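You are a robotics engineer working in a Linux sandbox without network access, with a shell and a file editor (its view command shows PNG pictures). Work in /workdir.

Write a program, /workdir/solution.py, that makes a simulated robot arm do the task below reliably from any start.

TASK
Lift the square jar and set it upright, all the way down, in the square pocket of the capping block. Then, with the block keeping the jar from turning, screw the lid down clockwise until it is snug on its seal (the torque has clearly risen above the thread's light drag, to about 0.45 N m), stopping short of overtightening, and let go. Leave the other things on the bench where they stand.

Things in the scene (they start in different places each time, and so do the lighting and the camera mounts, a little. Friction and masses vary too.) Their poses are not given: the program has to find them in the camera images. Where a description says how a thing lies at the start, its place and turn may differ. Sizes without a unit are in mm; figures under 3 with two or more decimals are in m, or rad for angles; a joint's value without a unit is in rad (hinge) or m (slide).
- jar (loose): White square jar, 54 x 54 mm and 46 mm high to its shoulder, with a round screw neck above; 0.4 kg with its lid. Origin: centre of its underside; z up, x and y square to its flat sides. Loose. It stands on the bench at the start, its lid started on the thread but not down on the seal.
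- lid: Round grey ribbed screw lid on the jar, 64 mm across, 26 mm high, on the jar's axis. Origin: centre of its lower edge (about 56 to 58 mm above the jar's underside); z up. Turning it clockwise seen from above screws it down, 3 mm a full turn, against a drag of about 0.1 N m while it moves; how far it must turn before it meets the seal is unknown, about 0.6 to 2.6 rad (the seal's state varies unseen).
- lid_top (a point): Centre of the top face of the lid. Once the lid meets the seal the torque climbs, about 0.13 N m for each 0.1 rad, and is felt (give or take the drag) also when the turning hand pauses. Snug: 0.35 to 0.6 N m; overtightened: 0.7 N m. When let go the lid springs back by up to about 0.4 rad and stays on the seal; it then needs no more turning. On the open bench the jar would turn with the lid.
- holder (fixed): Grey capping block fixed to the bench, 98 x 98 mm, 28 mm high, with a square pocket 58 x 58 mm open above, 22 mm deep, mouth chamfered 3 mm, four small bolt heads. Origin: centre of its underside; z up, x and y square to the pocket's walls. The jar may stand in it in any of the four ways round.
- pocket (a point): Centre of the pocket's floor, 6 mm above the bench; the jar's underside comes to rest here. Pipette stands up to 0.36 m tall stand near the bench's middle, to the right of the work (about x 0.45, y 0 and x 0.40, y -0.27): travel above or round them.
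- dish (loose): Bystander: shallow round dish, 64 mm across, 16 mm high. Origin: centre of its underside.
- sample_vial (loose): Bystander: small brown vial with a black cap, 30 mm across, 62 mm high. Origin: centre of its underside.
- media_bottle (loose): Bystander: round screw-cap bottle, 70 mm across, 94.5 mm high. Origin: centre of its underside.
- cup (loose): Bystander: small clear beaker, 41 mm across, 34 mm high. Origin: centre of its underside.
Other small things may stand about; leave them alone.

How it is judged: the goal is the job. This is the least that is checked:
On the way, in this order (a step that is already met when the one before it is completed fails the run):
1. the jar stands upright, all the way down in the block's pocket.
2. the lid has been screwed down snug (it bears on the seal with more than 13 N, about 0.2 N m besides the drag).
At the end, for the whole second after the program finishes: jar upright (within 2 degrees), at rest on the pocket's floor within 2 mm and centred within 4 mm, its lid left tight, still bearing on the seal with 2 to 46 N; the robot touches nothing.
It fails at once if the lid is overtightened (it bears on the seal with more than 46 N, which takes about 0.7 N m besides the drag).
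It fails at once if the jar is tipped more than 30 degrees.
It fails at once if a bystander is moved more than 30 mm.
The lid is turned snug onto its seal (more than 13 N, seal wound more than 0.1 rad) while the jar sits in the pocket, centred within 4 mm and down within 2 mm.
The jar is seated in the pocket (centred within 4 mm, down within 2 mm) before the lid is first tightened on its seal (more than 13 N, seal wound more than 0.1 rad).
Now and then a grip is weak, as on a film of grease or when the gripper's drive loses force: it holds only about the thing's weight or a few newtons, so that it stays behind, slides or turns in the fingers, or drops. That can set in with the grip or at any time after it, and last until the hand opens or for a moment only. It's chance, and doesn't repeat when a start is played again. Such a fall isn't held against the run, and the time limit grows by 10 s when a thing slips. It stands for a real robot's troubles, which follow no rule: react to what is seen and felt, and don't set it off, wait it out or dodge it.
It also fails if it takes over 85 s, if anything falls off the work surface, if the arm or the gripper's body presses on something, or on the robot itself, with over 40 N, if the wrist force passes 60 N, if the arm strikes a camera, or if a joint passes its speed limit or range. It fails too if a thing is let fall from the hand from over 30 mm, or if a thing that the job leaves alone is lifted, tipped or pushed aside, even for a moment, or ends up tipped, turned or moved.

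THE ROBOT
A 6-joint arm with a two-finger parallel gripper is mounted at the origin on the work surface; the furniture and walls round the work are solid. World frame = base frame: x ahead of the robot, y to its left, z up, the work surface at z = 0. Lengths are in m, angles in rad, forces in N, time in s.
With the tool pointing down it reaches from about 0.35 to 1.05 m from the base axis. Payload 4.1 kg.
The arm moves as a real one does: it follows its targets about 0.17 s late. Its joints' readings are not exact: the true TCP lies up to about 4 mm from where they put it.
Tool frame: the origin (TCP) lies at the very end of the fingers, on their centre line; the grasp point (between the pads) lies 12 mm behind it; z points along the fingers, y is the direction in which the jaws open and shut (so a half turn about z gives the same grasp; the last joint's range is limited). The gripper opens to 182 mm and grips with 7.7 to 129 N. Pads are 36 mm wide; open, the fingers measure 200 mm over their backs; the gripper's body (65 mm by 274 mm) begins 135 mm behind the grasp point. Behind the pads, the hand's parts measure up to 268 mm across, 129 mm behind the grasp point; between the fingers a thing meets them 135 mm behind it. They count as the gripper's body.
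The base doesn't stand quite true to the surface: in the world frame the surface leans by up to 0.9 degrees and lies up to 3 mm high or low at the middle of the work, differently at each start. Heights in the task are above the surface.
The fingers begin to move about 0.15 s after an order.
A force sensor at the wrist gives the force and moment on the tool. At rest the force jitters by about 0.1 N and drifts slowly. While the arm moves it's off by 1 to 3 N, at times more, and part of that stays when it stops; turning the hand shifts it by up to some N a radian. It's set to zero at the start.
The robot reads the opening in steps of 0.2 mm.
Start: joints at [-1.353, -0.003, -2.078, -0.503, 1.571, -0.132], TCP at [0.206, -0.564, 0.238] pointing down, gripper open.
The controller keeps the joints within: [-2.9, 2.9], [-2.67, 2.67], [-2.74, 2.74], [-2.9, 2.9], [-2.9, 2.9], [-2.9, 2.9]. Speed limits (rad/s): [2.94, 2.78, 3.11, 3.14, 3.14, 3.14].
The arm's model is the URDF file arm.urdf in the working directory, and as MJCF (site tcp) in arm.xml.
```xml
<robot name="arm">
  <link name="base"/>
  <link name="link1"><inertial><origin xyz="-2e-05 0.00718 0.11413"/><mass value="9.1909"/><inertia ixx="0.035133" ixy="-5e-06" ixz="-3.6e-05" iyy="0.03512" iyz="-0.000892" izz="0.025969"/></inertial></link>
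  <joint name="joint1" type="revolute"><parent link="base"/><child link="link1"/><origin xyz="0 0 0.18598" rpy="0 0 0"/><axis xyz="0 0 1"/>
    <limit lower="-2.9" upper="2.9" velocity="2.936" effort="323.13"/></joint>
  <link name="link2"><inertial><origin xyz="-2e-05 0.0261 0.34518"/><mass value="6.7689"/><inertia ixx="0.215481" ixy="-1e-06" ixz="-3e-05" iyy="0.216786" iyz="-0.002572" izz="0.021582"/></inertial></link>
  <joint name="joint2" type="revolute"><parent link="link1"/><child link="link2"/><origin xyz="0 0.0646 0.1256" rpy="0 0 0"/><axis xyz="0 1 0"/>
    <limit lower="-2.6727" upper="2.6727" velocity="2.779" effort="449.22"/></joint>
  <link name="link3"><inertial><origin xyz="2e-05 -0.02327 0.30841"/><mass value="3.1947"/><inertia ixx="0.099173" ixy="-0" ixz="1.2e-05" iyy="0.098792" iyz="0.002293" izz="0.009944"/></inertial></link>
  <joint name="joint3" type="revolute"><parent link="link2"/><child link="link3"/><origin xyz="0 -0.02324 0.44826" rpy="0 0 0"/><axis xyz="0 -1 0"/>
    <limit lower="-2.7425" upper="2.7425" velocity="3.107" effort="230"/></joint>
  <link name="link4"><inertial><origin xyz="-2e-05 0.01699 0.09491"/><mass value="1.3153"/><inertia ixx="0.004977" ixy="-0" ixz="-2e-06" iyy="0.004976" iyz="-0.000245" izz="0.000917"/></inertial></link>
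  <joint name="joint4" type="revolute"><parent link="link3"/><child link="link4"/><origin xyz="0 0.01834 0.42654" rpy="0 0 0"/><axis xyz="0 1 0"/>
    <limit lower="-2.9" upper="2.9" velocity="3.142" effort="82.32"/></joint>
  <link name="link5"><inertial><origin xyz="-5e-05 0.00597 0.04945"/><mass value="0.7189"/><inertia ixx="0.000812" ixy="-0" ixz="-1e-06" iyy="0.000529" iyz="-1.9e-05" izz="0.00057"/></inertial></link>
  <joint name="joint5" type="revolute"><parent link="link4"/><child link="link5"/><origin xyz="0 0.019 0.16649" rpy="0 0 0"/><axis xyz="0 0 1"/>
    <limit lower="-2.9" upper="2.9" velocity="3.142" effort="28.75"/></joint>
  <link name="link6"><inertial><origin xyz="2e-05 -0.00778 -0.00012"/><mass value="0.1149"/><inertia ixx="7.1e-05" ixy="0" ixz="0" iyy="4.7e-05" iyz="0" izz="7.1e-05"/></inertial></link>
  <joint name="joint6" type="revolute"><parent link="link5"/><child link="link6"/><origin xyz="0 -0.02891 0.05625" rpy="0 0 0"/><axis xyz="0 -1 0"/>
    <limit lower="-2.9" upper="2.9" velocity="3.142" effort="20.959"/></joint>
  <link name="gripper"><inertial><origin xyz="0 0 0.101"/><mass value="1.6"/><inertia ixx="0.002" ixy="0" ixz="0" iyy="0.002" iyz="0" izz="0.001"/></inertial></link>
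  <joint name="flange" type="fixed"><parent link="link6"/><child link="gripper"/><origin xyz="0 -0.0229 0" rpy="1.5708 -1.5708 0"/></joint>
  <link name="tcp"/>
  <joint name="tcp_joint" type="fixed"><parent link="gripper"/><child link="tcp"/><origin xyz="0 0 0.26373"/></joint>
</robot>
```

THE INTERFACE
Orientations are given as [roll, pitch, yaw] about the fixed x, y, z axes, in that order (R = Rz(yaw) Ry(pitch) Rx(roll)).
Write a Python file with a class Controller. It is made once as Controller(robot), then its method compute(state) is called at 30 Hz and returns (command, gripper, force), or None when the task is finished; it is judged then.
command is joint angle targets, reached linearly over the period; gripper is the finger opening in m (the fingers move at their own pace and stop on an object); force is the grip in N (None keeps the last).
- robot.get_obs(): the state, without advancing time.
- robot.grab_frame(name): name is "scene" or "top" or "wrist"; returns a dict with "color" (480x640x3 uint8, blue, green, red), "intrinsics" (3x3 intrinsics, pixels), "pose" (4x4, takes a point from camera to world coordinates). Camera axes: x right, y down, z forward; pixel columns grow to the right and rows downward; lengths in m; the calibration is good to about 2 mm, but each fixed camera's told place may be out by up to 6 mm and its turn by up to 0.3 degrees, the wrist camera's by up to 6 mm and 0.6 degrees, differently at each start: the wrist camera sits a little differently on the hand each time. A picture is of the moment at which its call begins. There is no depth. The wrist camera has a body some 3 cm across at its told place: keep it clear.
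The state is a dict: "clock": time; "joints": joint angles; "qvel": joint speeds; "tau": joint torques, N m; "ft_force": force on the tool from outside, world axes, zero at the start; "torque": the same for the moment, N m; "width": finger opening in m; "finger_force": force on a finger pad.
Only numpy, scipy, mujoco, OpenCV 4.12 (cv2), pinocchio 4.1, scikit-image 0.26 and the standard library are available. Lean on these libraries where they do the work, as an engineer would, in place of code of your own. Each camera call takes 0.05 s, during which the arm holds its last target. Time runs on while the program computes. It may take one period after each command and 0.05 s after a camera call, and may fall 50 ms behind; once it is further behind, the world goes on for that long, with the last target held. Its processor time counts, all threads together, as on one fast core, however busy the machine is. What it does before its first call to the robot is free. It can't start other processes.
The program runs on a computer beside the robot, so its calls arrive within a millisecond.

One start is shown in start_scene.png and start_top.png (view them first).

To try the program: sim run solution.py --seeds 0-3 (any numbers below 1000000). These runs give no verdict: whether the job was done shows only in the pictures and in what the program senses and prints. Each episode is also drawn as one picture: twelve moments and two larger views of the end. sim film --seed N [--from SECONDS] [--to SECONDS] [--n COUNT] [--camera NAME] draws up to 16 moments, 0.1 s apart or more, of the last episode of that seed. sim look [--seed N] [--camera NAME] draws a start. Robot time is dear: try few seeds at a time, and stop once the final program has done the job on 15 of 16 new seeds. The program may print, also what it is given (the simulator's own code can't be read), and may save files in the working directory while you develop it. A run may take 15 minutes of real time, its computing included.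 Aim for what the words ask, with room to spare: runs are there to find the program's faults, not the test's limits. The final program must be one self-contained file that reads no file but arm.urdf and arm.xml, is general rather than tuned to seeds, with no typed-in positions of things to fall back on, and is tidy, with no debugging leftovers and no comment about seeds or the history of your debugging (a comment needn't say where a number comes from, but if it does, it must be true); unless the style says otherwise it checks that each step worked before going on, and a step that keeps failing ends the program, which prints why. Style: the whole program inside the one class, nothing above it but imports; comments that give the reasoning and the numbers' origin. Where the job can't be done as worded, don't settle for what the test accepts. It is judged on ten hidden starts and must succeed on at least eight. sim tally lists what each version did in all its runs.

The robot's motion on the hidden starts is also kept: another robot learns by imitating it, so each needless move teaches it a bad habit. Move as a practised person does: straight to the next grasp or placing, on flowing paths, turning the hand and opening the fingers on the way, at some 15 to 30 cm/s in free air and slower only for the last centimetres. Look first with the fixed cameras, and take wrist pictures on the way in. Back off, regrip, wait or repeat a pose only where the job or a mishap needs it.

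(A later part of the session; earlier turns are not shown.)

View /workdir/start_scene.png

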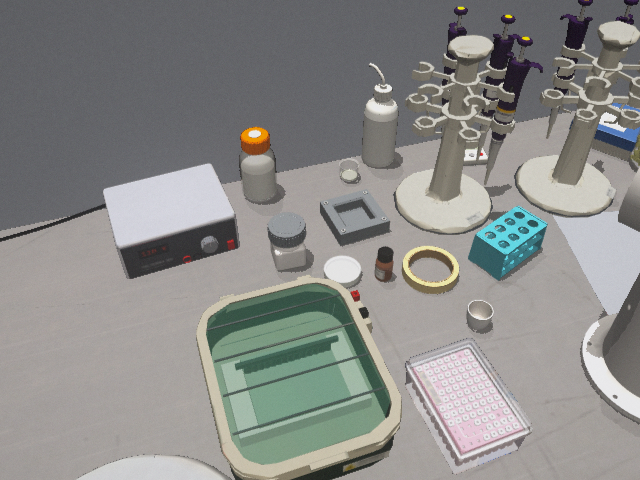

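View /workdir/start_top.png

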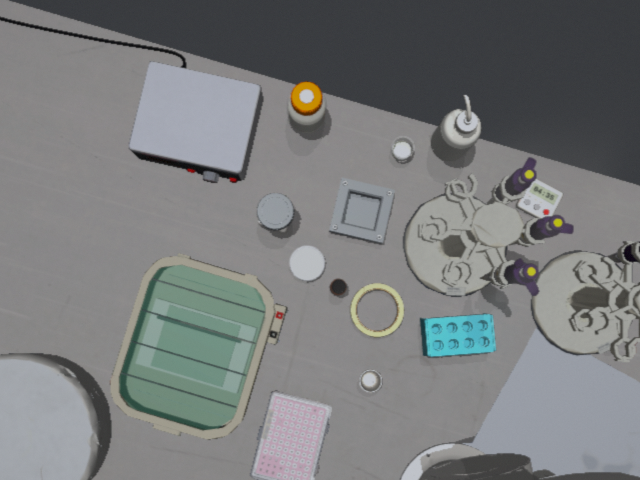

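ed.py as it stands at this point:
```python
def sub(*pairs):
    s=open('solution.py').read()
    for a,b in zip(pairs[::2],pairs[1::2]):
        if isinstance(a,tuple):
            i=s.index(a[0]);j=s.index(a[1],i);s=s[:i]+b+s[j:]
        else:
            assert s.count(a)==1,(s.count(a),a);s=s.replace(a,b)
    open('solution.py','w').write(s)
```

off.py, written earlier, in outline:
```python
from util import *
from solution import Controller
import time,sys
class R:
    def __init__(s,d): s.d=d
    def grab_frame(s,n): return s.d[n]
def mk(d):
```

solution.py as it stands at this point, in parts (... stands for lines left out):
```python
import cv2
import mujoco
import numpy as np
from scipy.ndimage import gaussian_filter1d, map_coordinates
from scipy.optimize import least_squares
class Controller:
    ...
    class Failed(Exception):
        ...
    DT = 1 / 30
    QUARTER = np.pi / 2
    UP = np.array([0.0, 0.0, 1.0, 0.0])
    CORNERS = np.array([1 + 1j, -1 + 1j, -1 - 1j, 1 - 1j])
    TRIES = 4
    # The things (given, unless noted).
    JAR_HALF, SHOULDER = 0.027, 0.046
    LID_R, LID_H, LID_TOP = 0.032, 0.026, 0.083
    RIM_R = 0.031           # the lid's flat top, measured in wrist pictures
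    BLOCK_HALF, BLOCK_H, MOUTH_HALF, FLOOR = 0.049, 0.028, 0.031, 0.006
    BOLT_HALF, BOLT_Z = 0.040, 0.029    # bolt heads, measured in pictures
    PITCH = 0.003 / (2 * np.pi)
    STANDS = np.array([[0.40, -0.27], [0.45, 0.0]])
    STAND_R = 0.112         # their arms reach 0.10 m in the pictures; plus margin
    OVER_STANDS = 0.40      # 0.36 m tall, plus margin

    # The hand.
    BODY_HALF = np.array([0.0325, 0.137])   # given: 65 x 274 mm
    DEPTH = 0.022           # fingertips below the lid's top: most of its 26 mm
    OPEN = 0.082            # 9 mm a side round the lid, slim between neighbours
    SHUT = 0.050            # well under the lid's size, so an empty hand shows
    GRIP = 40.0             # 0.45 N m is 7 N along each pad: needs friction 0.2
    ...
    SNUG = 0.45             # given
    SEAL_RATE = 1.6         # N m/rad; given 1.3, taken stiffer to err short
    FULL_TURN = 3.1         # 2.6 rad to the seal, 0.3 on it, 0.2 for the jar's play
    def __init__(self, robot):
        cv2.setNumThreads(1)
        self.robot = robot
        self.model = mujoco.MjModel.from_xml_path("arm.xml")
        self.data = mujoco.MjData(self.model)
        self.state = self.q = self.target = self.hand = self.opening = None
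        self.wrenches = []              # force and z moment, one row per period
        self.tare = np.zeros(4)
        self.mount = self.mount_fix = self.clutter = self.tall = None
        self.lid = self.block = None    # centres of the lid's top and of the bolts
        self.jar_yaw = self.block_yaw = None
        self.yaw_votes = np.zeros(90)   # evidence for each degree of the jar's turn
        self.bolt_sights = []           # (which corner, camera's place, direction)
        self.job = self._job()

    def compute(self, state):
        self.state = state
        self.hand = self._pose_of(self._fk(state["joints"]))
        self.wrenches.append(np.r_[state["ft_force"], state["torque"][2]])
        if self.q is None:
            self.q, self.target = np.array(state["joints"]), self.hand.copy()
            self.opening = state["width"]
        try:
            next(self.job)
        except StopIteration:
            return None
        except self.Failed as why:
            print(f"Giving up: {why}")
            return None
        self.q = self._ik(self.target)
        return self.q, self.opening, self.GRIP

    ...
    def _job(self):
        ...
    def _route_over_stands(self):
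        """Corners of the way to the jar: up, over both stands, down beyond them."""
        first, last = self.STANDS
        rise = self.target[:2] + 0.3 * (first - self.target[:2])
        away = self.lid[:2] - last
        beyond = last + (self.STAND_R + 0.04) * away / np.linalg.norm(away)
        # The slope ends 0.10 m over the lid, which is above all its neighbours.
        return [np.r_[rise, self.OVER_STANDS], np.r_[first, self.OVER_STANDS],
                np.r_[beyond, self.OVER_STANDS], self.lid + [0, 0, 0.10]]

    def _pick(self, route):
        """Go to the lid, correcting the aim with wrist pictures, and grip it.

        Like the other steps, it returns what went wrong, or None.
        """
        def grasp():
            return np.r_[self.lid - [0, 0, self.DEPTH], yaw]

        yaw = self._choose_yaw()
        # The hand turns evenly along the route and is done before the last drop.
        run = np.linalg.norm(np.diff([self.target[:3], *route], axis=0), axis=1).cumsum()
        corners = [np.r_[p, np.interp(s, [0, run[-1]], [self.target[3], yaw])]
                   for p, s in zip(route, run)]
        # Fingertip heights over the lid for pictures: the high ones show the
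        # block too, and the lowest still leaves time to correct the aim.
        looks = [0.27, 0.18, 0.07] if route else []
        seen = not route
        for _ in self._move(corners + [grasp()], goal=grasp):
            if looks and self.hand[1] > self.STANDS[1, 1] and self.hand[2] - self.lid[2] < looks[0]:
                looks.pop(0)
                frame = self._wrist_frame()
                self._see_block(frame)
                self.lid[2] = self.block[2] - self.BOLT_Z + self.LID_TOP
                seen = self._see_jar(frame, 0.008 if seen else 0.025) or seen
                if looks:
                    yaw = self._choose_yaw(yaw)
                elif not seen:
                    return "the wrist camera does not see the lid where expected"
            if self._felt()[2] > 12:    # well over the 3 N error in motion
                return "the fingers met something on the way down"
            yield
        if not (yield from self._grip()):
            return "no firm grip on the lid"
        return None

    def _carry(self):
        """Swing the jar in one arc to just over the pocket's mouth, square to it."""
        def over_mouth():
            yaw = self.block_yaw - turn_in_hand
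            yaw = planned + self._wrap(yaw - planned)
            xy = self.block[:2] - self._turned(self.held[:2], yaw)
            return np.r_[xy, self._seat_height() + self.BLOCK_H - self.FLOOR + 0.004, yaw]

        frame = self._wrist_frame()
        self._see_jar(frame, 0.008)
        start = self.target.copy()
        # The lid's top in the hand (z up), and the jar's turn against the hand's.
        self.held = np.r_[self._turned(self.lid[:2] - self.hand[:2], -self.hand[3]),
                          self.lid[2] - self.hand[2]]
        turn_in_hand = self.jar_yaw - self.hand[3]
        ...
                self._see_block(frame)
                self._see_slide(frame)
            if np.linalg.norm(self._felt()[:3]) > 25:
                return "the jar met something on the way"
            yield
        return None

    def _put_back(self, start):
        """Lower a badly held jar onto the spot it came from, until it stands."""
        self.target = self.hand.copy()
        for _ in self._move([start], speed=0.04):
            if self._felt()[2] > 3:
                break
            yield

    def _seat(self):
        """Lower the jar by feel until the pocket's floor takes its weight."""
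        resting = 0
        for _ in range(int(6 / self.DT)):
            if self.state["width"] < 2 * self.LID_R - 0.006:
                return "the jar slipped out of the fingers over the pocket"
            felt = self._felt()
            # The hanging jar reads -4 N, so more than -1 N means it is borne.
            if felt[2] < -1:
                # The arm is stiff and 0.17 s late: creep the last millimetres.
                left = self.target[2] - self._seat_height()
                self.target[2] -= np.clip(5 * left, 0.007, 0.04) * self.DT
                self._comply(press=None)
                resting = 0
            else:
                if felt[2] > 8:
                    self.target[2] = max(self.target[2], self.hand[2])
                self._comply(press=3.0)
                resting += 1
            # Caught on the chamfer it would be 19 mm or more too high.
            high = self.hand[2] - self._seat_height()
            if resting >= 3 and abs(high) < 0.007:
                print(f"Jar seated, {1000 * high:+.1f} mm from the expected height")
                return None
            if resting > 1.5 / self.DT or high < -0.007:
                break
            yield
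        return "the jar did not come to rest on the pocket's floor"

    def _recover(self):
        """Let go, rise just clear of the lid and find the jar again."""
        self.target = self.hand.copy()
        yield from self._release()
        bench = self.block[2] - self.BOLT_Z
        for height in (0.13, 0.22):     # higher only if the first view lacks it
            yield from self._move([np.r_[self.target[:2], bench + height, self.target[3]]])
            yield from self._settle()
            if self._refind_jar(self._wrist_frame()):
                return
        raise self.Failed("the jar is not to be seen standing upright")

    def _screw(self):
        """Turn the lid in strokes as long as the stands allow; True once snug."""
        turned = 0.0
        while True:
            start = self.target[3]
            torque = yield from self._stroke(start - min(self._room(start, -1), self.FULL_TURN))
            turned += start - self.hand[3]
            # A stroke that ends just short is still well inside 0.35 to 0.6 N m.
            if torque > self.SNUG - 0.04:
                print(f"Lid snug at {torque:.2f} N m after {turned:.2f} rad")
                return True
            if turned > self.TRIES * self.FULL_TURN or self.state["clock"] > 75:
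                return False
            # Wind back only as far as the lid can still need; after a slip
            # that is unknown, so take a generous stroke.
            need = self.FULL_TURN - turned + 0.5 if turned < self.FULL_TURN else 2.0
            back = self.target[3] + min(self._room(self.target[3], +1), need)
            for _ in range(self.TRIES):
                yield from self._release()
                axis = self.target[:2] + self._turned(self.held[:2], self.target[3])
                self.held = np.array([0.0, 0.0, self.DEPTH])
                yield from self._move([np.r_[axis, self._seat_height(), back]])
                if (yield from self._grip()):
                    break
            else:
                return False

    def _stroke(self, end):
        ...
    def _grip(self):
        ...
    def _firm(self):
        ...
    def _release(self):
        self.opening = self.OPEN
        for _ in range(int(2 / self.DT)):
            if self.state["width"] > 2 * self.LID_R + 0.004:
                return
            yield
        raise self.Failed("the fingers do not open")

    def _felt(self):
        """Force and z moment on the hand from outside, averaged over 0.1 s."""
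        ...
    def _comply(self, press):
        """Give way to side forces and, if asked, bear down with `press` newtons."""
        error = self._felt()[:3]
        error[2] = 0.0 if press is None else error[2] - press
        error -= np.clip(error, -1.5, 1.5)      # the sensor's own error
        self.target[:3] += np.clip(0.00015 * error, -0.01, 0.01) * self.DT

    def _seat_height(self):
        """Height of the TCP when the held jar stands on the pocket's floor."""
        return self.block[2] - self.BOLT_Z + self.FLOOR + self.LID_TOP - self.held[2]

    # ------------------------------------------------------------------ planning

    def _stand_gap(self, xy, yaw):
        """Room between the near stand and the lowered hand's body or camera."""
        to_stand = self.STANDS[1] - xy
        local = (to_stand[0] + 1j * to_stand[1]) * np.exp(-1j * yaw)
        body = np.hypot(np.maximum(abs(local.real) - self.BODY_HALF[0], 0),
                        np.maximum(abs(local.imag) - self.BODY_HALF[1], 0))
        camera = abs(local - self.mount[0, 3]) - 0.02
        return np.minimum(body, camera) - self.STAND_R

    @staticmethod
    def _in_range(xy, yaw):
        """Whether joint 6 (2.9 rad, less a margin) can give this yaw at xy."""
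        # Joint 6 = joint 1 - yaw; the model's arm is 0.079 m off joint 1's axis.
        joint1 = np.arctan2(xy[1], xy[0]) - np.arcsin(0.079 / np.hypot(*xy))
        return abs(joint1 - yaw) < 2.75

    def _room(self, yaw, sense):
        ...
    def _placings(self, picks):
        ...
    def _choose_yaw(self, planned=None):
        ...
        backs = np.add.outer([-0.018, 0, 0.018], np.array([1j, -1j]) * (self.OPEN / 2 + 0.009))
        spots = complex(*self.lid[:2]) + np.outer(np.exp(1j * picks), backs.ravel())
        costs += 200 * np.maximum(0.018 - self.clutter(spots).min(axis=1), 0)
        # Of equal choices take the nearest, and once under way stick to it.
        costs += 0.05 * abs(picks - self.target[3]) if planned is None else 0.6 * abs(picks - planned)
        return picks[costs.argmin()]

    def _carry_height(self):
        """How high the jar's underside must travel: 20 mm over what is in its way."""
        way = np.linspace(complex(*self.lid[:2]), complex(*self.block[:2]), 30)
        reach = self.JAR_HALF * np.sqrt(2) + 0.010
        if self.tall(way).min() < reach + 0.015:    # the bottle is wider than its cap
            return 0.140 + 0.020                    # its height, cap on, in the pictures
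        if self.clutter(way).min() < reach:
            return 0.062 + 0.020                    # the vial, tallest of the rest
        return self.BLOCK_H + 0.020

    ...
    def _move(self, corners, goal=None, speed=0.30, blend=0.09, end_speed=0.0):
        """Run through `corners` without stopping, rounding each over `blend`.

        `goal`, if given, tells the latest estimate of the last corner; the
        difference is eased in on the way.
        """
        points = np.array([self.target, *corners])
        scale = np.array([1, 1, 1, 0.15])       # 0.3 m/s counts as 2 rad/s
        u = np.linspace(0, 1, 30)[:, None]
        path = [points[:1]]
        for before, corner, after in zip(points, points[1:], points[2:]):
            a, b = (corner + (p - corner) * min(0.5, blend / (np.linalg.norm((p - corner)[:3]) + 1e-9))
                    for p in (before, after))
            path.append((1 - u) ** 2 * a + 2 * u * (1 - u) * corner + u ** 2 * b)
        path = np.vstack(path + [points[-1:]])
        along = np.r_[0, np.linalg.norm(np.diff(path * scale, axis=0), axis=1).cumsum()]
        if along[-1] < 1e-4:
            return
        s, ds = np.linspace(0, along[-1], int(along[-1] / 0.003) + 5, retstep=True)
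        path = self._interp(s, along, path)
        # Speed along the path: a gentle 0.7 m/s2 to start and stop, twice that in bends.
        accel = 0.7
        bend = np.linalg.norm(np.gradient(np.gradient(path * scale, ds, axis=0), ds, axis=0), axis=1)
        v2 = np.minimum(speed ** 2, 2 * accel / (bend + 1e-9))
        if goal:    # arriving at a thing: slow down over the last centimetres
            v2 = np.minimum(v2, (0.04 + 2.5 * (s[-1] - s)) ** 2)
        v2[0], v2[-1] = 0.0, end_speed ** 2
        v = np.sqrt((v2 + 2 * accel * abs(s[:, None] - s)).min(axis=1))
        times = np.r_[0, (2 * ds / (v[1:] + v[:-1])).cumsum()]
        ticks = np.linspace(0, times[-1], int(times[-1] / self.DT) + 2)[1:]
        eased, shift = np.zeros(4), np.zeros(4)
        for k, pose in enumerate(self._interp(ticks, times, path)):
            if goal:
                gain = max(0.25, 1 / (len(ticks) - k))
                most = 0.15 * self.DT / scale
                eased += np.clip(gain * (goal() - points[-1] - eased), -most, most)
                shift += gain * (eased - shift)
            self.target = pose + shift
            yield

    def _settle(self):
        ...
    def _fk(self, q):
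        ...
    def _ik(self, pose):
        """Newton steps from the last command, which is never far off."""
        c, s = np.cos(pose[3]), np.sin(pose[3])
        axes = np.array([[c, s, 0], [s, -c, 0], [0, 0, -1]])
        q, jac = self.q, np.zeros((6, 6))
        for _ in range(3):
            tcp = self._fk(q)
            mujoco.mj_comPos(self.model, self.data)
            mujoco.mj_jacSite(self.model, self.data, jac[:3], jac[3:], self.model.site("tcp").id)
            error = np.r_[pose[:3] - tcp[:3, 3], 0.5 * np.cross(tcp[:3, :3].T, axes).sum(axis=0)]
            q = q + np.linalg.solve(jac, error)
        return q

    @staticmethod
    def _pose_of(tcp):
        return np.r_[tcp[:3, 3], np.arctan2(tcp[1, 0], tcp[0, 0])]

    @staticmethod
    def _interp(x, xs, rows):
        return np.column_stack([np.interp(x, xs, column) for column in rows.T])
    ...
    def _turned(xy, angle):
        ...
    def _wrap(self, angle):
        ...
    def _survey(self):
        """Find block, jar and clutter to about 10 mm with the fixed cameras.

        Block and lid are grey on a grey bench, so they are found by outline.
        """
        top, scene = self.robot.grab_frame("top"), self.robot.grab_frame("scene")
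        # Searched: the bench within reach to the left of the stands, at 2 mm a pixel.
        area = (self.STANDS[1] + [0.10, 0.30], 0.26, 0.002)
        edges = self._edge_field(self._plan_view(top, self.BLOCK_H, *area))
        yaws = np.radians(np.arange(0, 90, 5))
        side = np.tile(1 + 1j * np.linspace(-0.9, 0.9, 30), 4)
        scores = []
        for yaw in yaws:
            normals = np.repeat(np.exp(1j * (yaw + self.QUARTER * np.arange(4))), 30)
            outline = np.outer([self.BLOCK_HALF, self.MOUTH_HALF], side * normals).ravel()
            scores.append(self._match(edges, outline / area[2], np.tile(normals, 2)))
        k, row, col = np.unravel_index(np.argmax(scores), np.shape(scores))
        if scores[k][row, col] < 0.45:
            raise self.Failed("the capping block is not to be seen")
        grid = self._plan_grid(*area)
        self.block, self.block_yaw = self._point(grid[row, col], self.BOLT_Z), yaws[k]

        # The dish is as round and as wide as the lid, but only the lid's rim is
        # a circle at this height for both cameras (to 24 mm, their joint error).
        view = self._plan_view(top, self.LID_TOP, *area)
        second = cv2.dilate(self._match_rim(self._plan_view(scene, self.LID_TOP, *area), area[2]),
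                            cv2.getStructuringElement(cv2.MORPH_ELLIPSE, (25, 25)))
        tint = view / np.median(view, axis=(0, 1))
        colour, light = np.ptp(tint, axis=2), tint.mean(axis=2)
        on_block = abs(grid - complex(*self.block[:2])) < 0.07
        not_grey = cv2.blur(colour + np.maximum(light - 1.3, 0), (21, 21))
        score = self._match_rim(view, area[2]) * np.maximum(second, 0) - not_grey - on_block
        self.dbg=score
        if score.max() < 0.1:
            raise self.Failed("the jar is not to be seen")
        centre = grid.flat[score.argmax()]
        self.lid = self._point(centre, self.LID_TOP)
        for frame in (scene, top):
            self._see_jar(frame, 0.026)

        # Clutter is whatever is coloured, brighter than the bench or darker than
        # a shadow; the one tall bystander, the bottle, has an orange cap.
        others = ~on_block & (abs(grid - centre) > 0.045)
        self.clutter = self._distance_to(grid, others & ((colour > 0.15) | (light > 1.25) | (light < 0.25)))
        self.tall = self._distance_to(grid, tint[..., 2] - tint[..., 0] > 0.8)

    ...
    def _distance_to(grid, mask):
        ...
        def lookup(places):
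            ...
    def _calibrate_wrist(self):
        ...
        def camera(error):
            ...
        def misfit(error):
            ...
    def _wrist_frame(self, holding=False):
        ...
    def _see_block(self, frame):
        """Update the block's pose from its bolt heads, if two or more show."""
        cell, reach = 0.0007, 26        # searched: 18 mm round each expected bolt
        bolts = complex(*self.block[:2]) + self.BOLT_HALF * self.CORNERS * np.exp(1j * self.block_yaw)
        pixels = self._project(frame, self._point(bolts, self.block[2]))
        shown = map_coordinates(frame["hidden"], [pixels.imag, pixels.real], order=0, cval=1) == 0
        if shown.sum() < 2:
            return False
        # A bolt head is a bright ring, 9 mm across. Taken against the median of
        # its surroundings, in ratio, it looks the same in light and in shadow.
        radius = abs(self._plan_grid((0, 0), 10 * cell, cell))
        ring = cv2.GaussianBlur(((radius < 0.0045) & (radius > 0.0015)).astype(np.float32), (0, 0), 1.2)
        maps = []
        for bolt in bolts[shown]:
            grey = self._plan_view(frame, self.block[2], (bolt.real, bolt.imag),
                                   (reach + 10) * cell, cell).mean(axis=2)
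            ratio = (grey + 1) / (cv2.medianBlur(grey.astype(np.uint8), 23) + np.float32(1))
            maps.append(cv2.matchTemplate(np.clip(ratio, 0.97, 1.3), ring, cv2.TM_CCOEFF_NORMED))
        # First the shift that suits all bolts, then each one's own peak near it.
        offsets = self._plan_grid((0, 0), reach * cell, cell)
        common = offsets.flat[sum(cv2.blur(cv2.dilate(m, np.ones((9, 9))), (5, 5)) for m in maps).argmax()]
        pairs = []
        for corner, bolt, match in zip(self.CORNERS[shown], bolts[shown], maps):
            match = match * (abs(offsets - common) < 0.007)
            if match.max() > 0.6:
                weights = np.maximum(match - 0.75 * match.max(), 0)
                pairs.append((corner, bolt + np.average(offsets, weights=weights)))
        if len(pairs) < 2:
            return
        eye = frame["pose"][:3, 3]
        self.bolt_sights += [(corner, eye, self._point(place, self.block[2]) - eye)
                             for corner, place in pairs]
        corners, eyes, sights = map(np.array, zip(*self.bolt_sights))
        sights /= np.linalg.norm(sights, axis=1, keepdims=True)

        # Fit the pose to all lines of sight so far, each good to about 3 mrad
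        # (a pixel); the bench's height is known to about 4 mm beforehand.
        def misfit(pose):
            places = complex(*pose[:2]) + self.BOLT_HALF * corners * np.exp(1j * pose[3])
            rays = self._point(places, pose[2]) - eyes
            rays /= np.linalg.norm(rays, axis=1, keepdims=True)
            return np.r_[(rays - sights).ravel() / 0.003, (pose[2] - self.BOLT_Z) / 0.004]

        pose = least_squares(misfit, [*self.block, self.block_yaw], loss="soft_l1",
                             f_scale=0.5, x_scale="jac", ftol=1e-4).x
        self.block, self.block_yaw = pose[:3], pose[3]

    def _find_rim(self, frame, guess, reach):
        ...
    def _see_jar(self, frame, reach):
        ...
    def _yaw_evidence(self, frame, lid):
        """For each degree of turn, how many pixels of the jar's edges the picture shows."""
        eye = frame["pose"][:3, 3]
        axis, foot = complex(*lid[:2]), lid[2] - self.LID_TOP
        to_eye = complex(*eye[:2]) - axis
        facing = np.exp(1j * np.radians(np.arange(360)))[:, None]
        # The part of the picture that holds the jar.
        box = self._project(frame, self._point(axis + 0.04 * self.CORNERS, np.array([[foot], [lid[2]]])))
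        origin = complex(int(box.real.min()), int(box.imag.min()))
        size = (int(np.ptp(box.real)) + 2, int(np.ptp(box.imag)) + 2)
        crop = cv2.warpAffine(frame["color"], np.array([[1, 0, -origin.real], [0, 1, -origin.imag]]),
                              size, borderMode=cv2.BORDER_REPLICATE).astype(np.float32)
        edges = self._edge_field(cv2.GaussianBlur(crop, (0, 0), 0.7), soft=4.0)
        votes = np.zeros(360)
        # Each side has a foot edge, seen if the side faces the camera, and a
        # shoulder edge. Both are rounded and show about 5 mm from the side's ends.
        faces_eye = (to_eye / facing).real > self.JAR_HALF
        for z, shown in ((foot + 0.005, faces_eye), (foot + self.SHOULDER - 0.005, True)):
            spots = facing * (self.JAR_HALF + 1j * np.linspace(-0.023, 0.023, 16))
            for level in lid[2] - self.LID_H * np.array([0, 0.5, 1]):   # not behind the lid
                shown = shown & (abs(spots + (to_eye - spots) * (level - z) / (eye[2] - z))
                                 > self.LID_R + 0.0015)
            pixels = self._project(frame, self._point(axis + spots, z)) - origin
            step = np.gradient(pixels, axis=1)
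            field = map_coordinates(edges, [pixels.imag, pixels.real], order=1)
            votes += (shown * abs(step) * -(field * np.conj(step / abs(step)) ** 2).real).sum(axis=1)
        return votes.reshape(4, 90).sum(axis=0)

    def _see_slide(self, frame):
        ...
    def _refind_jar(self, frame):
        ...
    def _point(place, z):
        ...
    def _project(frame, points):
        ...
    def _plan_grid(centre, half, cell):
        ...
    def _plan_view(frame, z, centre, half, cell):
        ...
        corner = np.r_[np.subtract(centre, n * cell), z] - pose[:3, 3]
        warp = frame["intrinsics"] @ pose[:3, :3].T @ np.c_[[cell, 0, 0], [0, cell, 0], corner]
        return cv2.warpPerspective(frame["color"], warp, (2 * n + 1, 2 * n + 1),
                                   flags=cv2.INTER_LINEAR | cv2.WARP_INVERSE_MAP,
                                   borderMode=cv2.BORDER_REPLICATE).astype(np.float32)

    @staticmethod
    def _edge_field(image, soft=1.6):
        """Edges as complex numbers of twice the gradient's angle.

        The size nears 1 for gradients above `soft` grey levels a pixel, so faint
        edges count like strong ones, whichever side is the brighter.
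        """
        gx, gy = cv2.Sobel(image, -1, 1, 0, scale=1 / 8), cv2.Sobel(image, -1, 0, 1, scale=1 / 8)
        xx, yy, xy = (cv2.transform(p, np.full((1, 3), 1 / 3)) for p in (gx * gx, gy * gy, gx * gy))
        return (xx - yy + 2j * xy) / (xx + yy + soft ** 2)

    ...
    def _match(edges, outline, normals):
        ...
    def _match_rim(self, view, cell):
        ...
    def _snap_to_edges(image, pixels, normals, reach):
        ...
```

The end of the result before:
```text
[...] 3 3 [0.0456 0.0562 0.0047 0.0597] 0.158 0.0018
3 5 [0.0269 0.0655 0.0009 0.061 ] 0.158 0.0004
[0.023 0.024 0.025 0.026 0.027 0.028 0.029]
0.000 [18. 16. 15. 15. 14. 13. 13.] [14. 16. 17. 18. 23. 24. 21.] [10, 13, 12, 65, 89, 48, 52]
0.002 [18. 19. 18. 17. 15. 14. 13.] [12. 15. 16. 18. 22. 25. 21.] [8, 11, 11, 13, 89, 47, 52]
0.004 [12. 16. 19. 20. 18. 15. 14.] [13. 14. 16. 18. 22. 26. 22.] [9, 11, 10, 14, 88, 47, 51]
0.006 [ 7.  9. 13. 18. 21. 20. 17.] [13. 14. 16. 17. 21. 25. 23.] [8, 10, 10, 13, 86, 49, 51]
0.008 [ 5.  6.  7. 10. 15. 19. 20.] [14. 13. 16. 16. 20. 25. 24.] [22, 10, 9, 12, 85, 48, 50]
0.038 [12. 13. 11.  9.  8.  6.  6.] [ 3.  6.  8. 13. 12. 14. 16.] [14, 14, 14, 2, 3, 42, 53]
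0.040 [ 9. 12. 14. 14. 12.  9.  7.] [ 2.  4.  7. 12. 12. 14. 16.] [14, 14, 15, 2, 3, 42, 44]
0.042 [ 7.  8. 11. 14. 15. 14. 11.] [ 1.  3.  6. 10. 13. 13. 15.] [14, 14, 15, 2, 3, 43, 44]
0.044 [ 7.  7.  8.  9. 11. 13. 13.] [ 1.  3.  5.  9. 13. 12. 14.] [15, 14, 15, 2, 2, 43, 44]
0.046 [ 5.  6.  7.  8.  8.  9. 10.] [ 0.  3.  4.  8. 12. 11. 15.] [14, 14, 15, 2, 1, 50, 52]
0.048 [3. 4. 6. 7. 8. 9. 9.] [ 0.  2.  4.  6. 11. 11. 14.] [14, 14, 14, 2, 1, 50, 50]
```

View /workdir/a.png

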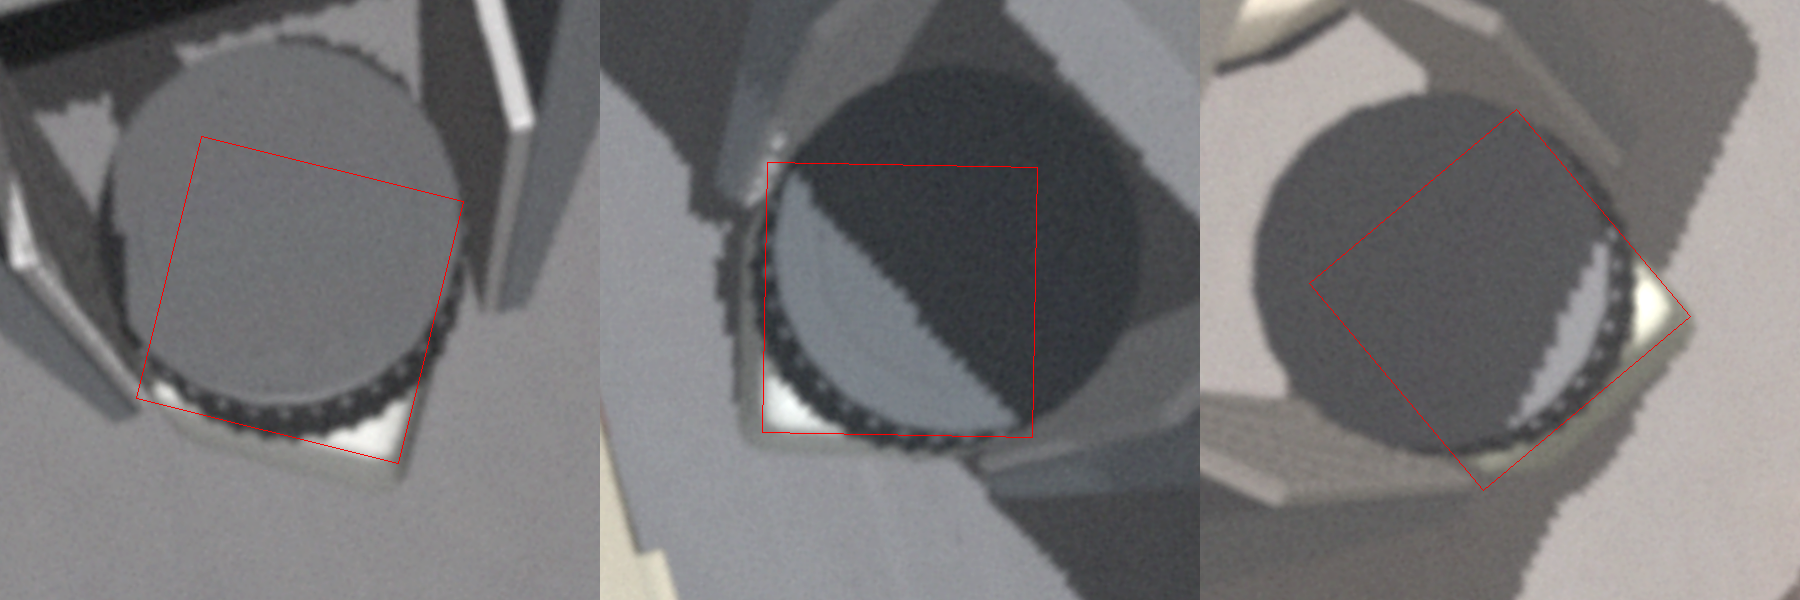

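```bash
cd /workdir; python3 - <<'E'
from ed import sub
sub(
("    STANDS = np","    DEPTH ="),'''
    # The furniture to keep clear of.
    STANDS = np.array([[0.40, -0.27], [0.45, 0.0]])     # given
    STAND_R = 0.095         # reach of their arms, measured in the top picture
    OVER_STANDS = 0.40      # 0.36 m tall (given), plus margin
    WALL_HEADING, WALL_DISTANCE = -0.214, 0.650     # its foot in the top picture
    MARGIN = 0.009          # 4 mm the arm may be out, 5 mm the furniture may lean

    # The hand.
    BODY_HALF = np.array([0.0325, 0.137])   # given: 65 x 274 mm
    BODY_ROUND = 0.015      # radius of its corners, judged from pictures
    BODY_SPAN = np.array([0.147, 0.25])     # from and to, behind the TCP
''',
"        self.wrenches = []  ","        self.lean = self.lean_goal = 0.0    # of the hand, away from its camera\n        self.wrenches = []  ",
"        self.jar_yaw = self.block_yaw = None\n","        self.jar_yaw = self.block_yaw = None\n        self.held = None                # the lid's top from the TCP, turned with the hand\n",
"        self.q = self._ik(self.target)\n","        self.lean += np.clip(self.lean_goal - self.lean, -0.15 * self.DT, 0.15 * self.DT)\n        self.q = self._ik(self.target)\n",
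"axes = np.array([[c, s, 0], [s, -c, 0], [0, 0, -1]])","axes = np.array([[c, s, 0], [s, -c, 0], [0, 0, -1]]) @ cv2.Rodrigues((0, self.lean, 0))[0]",
("        rise = self.target[:2] + 0.3","    def _pick("),'''        rise = self.target[:2] + 0.3 * (first - self.target[:2])
        away = self.lid[:2] - last
        beyond = last + (self.STAND_R + 0.06) * away / np.linalg.norm(away)
        # The slope ends 0.10 m over the lid, which is above all its neighbours.
        return [np.r_[xy, self.OVER_STANDS] for xy in (rise, last, beyond)] + [self.lid + [0, 0, 0.10]]

''',
("        yaw = self._choose_yaw()\n","        # Fingertip heights"),'''        self.opening = self.OPEN
        yaw = self._plan_grip()
        # The hand turns while it travels, and is done before it nears the wall.
        corners = [np.r_[point, yaw] for point in route]
        if route:
            corners[0][3] = 0.85 * self.target[3] + 0.15 * yaw
        else:
            corners = [np.r_[self.lid[:2], self.target[2], yaw]]
''',
"yaw = self._choose_yaw(yaw)","yaw = self._plan_grip(yaw)",
("        frame = self._wrist_frame()\n        self._see_jar(frame, 0.008)","    def _put_back"),'''        self._see_jar(self._wrist_frame(), 0.008)
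        start = self.target.copy()
        self.held = np.r_[self._turned(self.lid[:2] - self.hand[:2], -self.hand[3]),
                          self.lid[2] - self.hand[2]]
        turn_in_hand = self.jar_yaw - self.hand[3]
        turns, shares, costs = self._placings(start[3:])
        turn, share = turns[costs.argmin()], shares[costs.argmin()]
        planned = start[3] + turn
        end = over_mouth()
        top = max(self._seat_height() - self.FLOOR + self._carry_height(), start[2] + 0.015)
        corners = [np.r_[start[:2], top, start[3]],
                   np.r_[(start[:2] + end[:2]) / 2, top, start[3] + share * turn],
                   np.r_[end[:2], top, end[3]], end]
        lifted = False
        looks = [0.06, 0.015]       # distances from the pocket for pictures of it
        for _ in self._move(corners, goal=over_mouth, speed=0.22, blend=0.028, end_speed=0.02):
            if self.state["width"] < 2 * self.LID_R - 0.006:
                return "the jar slipped out of the fingers"
            if not lifted and self.hand[2] > start[2] + 0.010:
                lifted = True
                if self._see_slide(self._wrist_frame()) > 0.004 or not self._firm():
                    yield from self._put_back(start)
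                    return "the jar slid in the fingers as it was lifted"
            elif lifted and looks and np.linalg.norm((self.hand - over_mouth())[:2]) < looks[0]:
                looks.pop(0)
                frame = self._wrist_frame(holding=True)
                self._see_block(frame)
                self._see_slide(frame)
            if np.linalg.norm(self._felt()[:3]) > 25:
                return "the jar met something on the way"
            yield
        return None

''',
("        resting = 0\n        for _ in range(int(6","    def _recover"),'''        depth = self.BLOCK_H - self.FLOOR
        resting = caught = 0
        search = np.zeros(4)
        for _ in range(int(12 / self.DT)):
            if self.state["width"] < 2 * self.LID_R - 0.006:
                return "the jar slipped out of the fingers over the pocket"
            push = self._felt()[2]      # the hanging jar reads -4 N
            high = self.hand[2] - self._seat_height()
            # The arm is stiff and 0.17 s late, so it goes slowly wherever the
            # jar may touch: at the mouth, and more so at the floor.
            left = self.target[2] - self._seat_height()
            speed = min(0.02 if high > depth - 0.003 else 0.04, max(6 * left, 0.009))
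            # It slows to a stop as the push rises to 6 N, and backs off beyond.
            self.target[2] -= min(speed * np.clip((6 - push) / 8, -0.5, 1), speed) * self.DT
            self._comply(press=None)
            resting = resting + 1 if push > 0 else 0
            # Caught on the chamfer it would be 19 mm or more too high.
            if resting >= 3 and high < 0.008:
                print(f"Jar seated, {1000 * high:+.1f} mm from the expected height")
                return None
            if resting >= 8:
                # Feel for the way in: circle and twist, a little wider each time.
                if not caught:
                    print("Mishap: the jar caught on the pocket's mouth")
                caught += 1
                t = caught * self.DT
                step = min(t / 5, 1) * np.array([0.006 * np.cos(5 * t), 0.006 * np.sin(5 * t),
                                                 0, 0.2 * np.sin(3 * t)]) - search
                search += step
                self.target += step
            if high < -0.008:
                break
            yield
        return "the jar did not come to rest on the pocket's floor"

''',
"0.00015 * error","0.0004 * error",
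("    def _stand_gap","    def _carry_height"),'''    def _gap(self, xy, yaw, lean):
        """Spare room round the lowered hand's body and camera: to stand or wall."""
        core = self.BODY_HALF - self.BODY_ROUND
        camera = self.mount[0, 3] + lean * self.mount[2, 3]
        # The stand's axis and the wall's normal as the hand sees them.
        stand = complex(*(self.STANDS[1] - xy)) * np.exp(-1j * yaw)
        normal = np.exp(1j * (self.WALL_HEADING - yaw))
        wall = self.WALL_DISTANCE - self._turned(xy, -self.WALL_HEADING)[0]
        gaps = [abs(stand - camera) - self.STAND_R - 0.015, wall - camera * normal.real - 0.015]
        for shift in -lean * self.BODY_SPAN:
            gaps += [np.hypot(np.maximum(abs(stand.real - shift) - core[0], 0),
                              np.maximum(abs(stand.imag) - core[1], 0)) - self.STAND_R - self.BODY_ROUND,
                     wall - shift * normal.real - self.BODY_ROUND
                     - core[0] * abs(normal.real) - core[1] * abs(normal.imag)]
        return np.min(gaps, axis=0) - self.MARGIN

    @staticmethod
    def _in_range(xy, yaw):
        """Whether joint 6 (2.9 rad, less a margin) can give this yaw at xy."""
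        # Joint 6 = joint 1 - yaw; the model's arm is 0.079 m off joint 1's axis.
        joint1 = np.arctan2(xy[1], xy[0]) - np.arcsin(0.079 / np.hypot(*xy))
        return abs(joint1 - yaw) < 2.82

    def _room(self, yaw, lean):
        """How far the hand over the block can turn from `yaw`: (clockwise, back)."""
        yaws = np.arange(-2 * np.pi, 2 * np.pi, 0.01)
        free = (self._gap(self.block[:2], yaws, lean) > 0) & self._in_range(self.block[:2], yaws)
        ends = yaws[1:][np.diff(free)].reshape(-1, 2)
        if not len(ends):
            return 0 * yaw, 0 * yaw
        # Take the free span that holds the yaw, or else the nearest one.
        ahead, back = np.subtract.outer(yaw, ends[:, 0]), -np.subtract.outer(yaw, ends[:, 1])
        low, high = ends[np.minimum(ahead, back).argmax(axis=-1)].T
        return yaw - low, high - yaw

    def _placings(self, picks):
        """The ways to turn the jar square to the pocket while it is carried.

        Returns the turns, the share of each done by half way, and their costs
        for each yaw at the pick. The unit of cost is one regrip while screwing.
        """
        turns = self._wrap(self.block_yaw - self.jar_yaw) + self.QUARTER * np.arange(-2, 3)
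        turns, shares = (a.ravel() for a in np.meshgrid(turns, [0.5, 0.0, 1.0]))
        places = picks[:, None] + turns
        gap = np.min([self._gap(self.lid[:2] + s * (self.block - self.lid)[:2],
                                picks[:, None] + (s + (2 * shares - 1) * min(s, 1 - s)) * turns,
                                self.lean_goal) for s in np.linspace(0, 1, 11)], axis=0)
        ahead, back = self._room(places, self.lean_goal)
        regrips = np.maximum(self.FULL_TURN - ahead, 0) / np.maximum(ahead + back, 0.1)
        # The moving arm strays about 5 mm more, so that much more room is welcome.
        return turns, shares, (regrips + 0.15 * abs(turns) + 0.2 * (shares != 0.5)
                               + 2000 * np.maximum(-gap, 0) + 100 * np.maximum(0.005 - gap, 0)
                               + 1000 * ~self._in_range(self.block[:2], places))

    def _plan_grip(self, planned=None):
        """Set the lean and return the yaw to grip at: clear all round, few regrips."""
        # Between wall and stand the camera is in the way. The pads hold a round
        # lid just as well with the hand leaning, so lean if that saves regrips.
        leans = np.array([0.0, 0.04, 0.08, 0.12])
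        picks = np.arange(-3.0, 3.5, 0.03)
        spans = np.array([sum(self._room(picks, lean)).max() for lean in leans])
        self.lean_goal = leans[np.argmin(self.FULL_TURN / (spans + 0.01) + 15 * leans)]
        costs = self._placings(picks)[2].min(axis=1) + 1000 * ~self._in_range(self.lid[:2], picks)
        # The backs of the open fingertips: 36 mm wide, 9 mm thick (given).
        backs = np.add.outer([-0.018, 0, 0.018], np.array([1j, -1j]) * (self.OPEN / 2 + 0.009))
        spots = complex(*self.lid[:2]) + np.outer(np.exp(1j * picks), backs.ravel())
        costs += 200 * np.maximum(0.018 - self.clutter(spots).min(axis=1), 0)
        if planned is None:     # of equal choices take the nearest
            costs += 0.03 * abs(picks - self.target[3])
        else:                   # once under way, only trim the choice
            costs += 0.5 * abs(picks - planned) + 1000 * (abs(picks - planned) > 0.3)
        return picks[costs.argmin()]

''',
"torque = yield from self._stroke(start - min(self._room(start, -1), self.FULL_TURN))",
"torque = yield from self._stroke(start - min(self._room(start, self.lean)[0], self.FULL_TURN))",
"min(self._room(self.target[3], +1), need)","min(self._room(self.target[3], self.lean)[1], need)",
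"(0.04 + 2.5 * (s[-1] - s))","(0.025 + 2.5 * (s[-1] - s))",
"from its bolt heads, if two or more show.","from those of its bolt heads that show.",
("        cell, reach = 0.0007, 26","        bolts = complex"),'''        # Searched, round each expected bolt: 18 mm at first, then 8 mm.
        cell, reach = 0.0007, 12 if self.bolt_sights else 26
''',
'''        if shown.sum() < 2:
            return False
''','''        if not shown.any():
            return
''',
"        if len(pairs) < 2:\n","        if len(pairs) < (1 if self.bolt_sights else 2):\n",
'''        self.block, self.block_yaw = pose[:3], pose[3]
''','''        # The arm's errors change by millimetres as it moves, so the place comes
        # from this picture alone, and only height and turn from them all.
        new = slice(-len(pairs), None)
        places = eye + sights[new] * (pose[2] - eye[2]) / sights[new, 2:]
        centres = places[:, :2] @ [1, 1j] - self.BOLT_HALF * corners[new] * np.exp(1j * pose[3])
        self.block, self.block_yaw = np.median(self._point(centres, pose[2]), axis=0), pose[3]
''',
"self._edge_field(cv2.GaussianBlur(crop, (0, 0), 0.7), soft=4.0)","self._edge_field(cv2.GaussianBlur(crop, (0, 0), 0.5), thin=True)",
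"((foot + 0.005, faces_eye), (foot + self.SHOULDER - 0.005, True))","((foot + 0.005, faces_eye), (foot + self.SHOULDER - 0.002, True))",
"Both are rounded and show about 5 mm from the side's ends.","Being rounded, they show 5 and 2 mm in (fitted to pictures).",
"self.LID_R + 0.0015","self.LID_R + 0.0025","np.linspace(-0.023, 0.023, 16)","np.linspace(-0.022, 0.022, 24)",
("    def _edge_field","    @staticmethod\n    def _match("),'''    def _edge_field(image, thin=False):
        """Edges as complex numbers of twice the gradient's angle.

        The size nears 1 for any gradient above the noise (1.6 grey levels a
        pixel), so faint edges count like strong ones, whichever side is the
        brighter. With `thin`, only an edge's crest counts in full.
        """
        gx, gy = cv2.Sobel(image, -1, 1, 0, scale=1 / 8), cv2.Sobel(image, -1, 0, 1, scale=1 / 8)
        xx, yy, xy = (cv2.transform(p, np.full((1, 3), 1 / 3)) for p in (gx * gx, gy * gy, gx * gy))
        power = cv2.dilate(xx + yy, np.ones((3, 3))) if thin else xx + yy
        return (xx - yy + 2j * xy) / (power + 1.6 ** 2)

''',"        self.dbg=score\n","")
E
cat > pl.py <<'E'
from off import *
for i in range(36):
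    c=mk(load(i));t=time.time();y=c._plan_grip();t=time.time()-t;T,S,C=c._placings(np.array([y]));k=C.argmin();p=y+T[k]
    print(i,c.block[:2].round(3),c.lid[:2].round(3),'lean',c.lean_goal,'pick %.2f place %.2f share %.1f'%(y,p,S[k]),np.round(c._room(p,c.lean_goal),2),'gaps %.0f %.0f'%(1e3*c._gap(c.lid[:2],y,c.lean_goal),1e3*c._gap(c.block[:2],p,c.lean_goal)),'cost %.1f t %.3f'%(C.min(),t))
c.lean=.1;c.q=load(0)['st']['joints'];print(c._fk(c._ik(c.target))@c.mount[:,3]-c._fk(c.q)@c.mount[:,3],c.target)
E
python3 pl.py
```

```text
Traceback (most recent call last):
  File "/workdir/pl.py", line 3, in <module>
    c=mk(load(i));t=time.time();y=c._plan_grip();t=time.time()-t;T,S,C=c._placings(np.array([y]));k=C.argmin();p=y+T[k]
                                  ~~~~~~~~~~~~^^
  File "/workdir/solution.py", line 423, in _plan_grip
    costs = self._placings(picks)[2].min(axis=1) + 1000 * ~self._in_range(self.lid[:2], picks)
            ~~~~~~~~~~~~~~^^^^^^^
  File "/workdir/solution.py", line 408, in _placings
    ahead, back = self._room(places, self.lean_goal)
                  ~~~~~~~~~~^^^^^^^^^^^^^^^^^^^^^^^^
  File "/workdir/solution.py", line 394, in _room
    return yaw - low, high - yaw
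           ~~~~^~~~~
ValueError: operands could not be broadcast together with shapes (217,15) (15,217)
```

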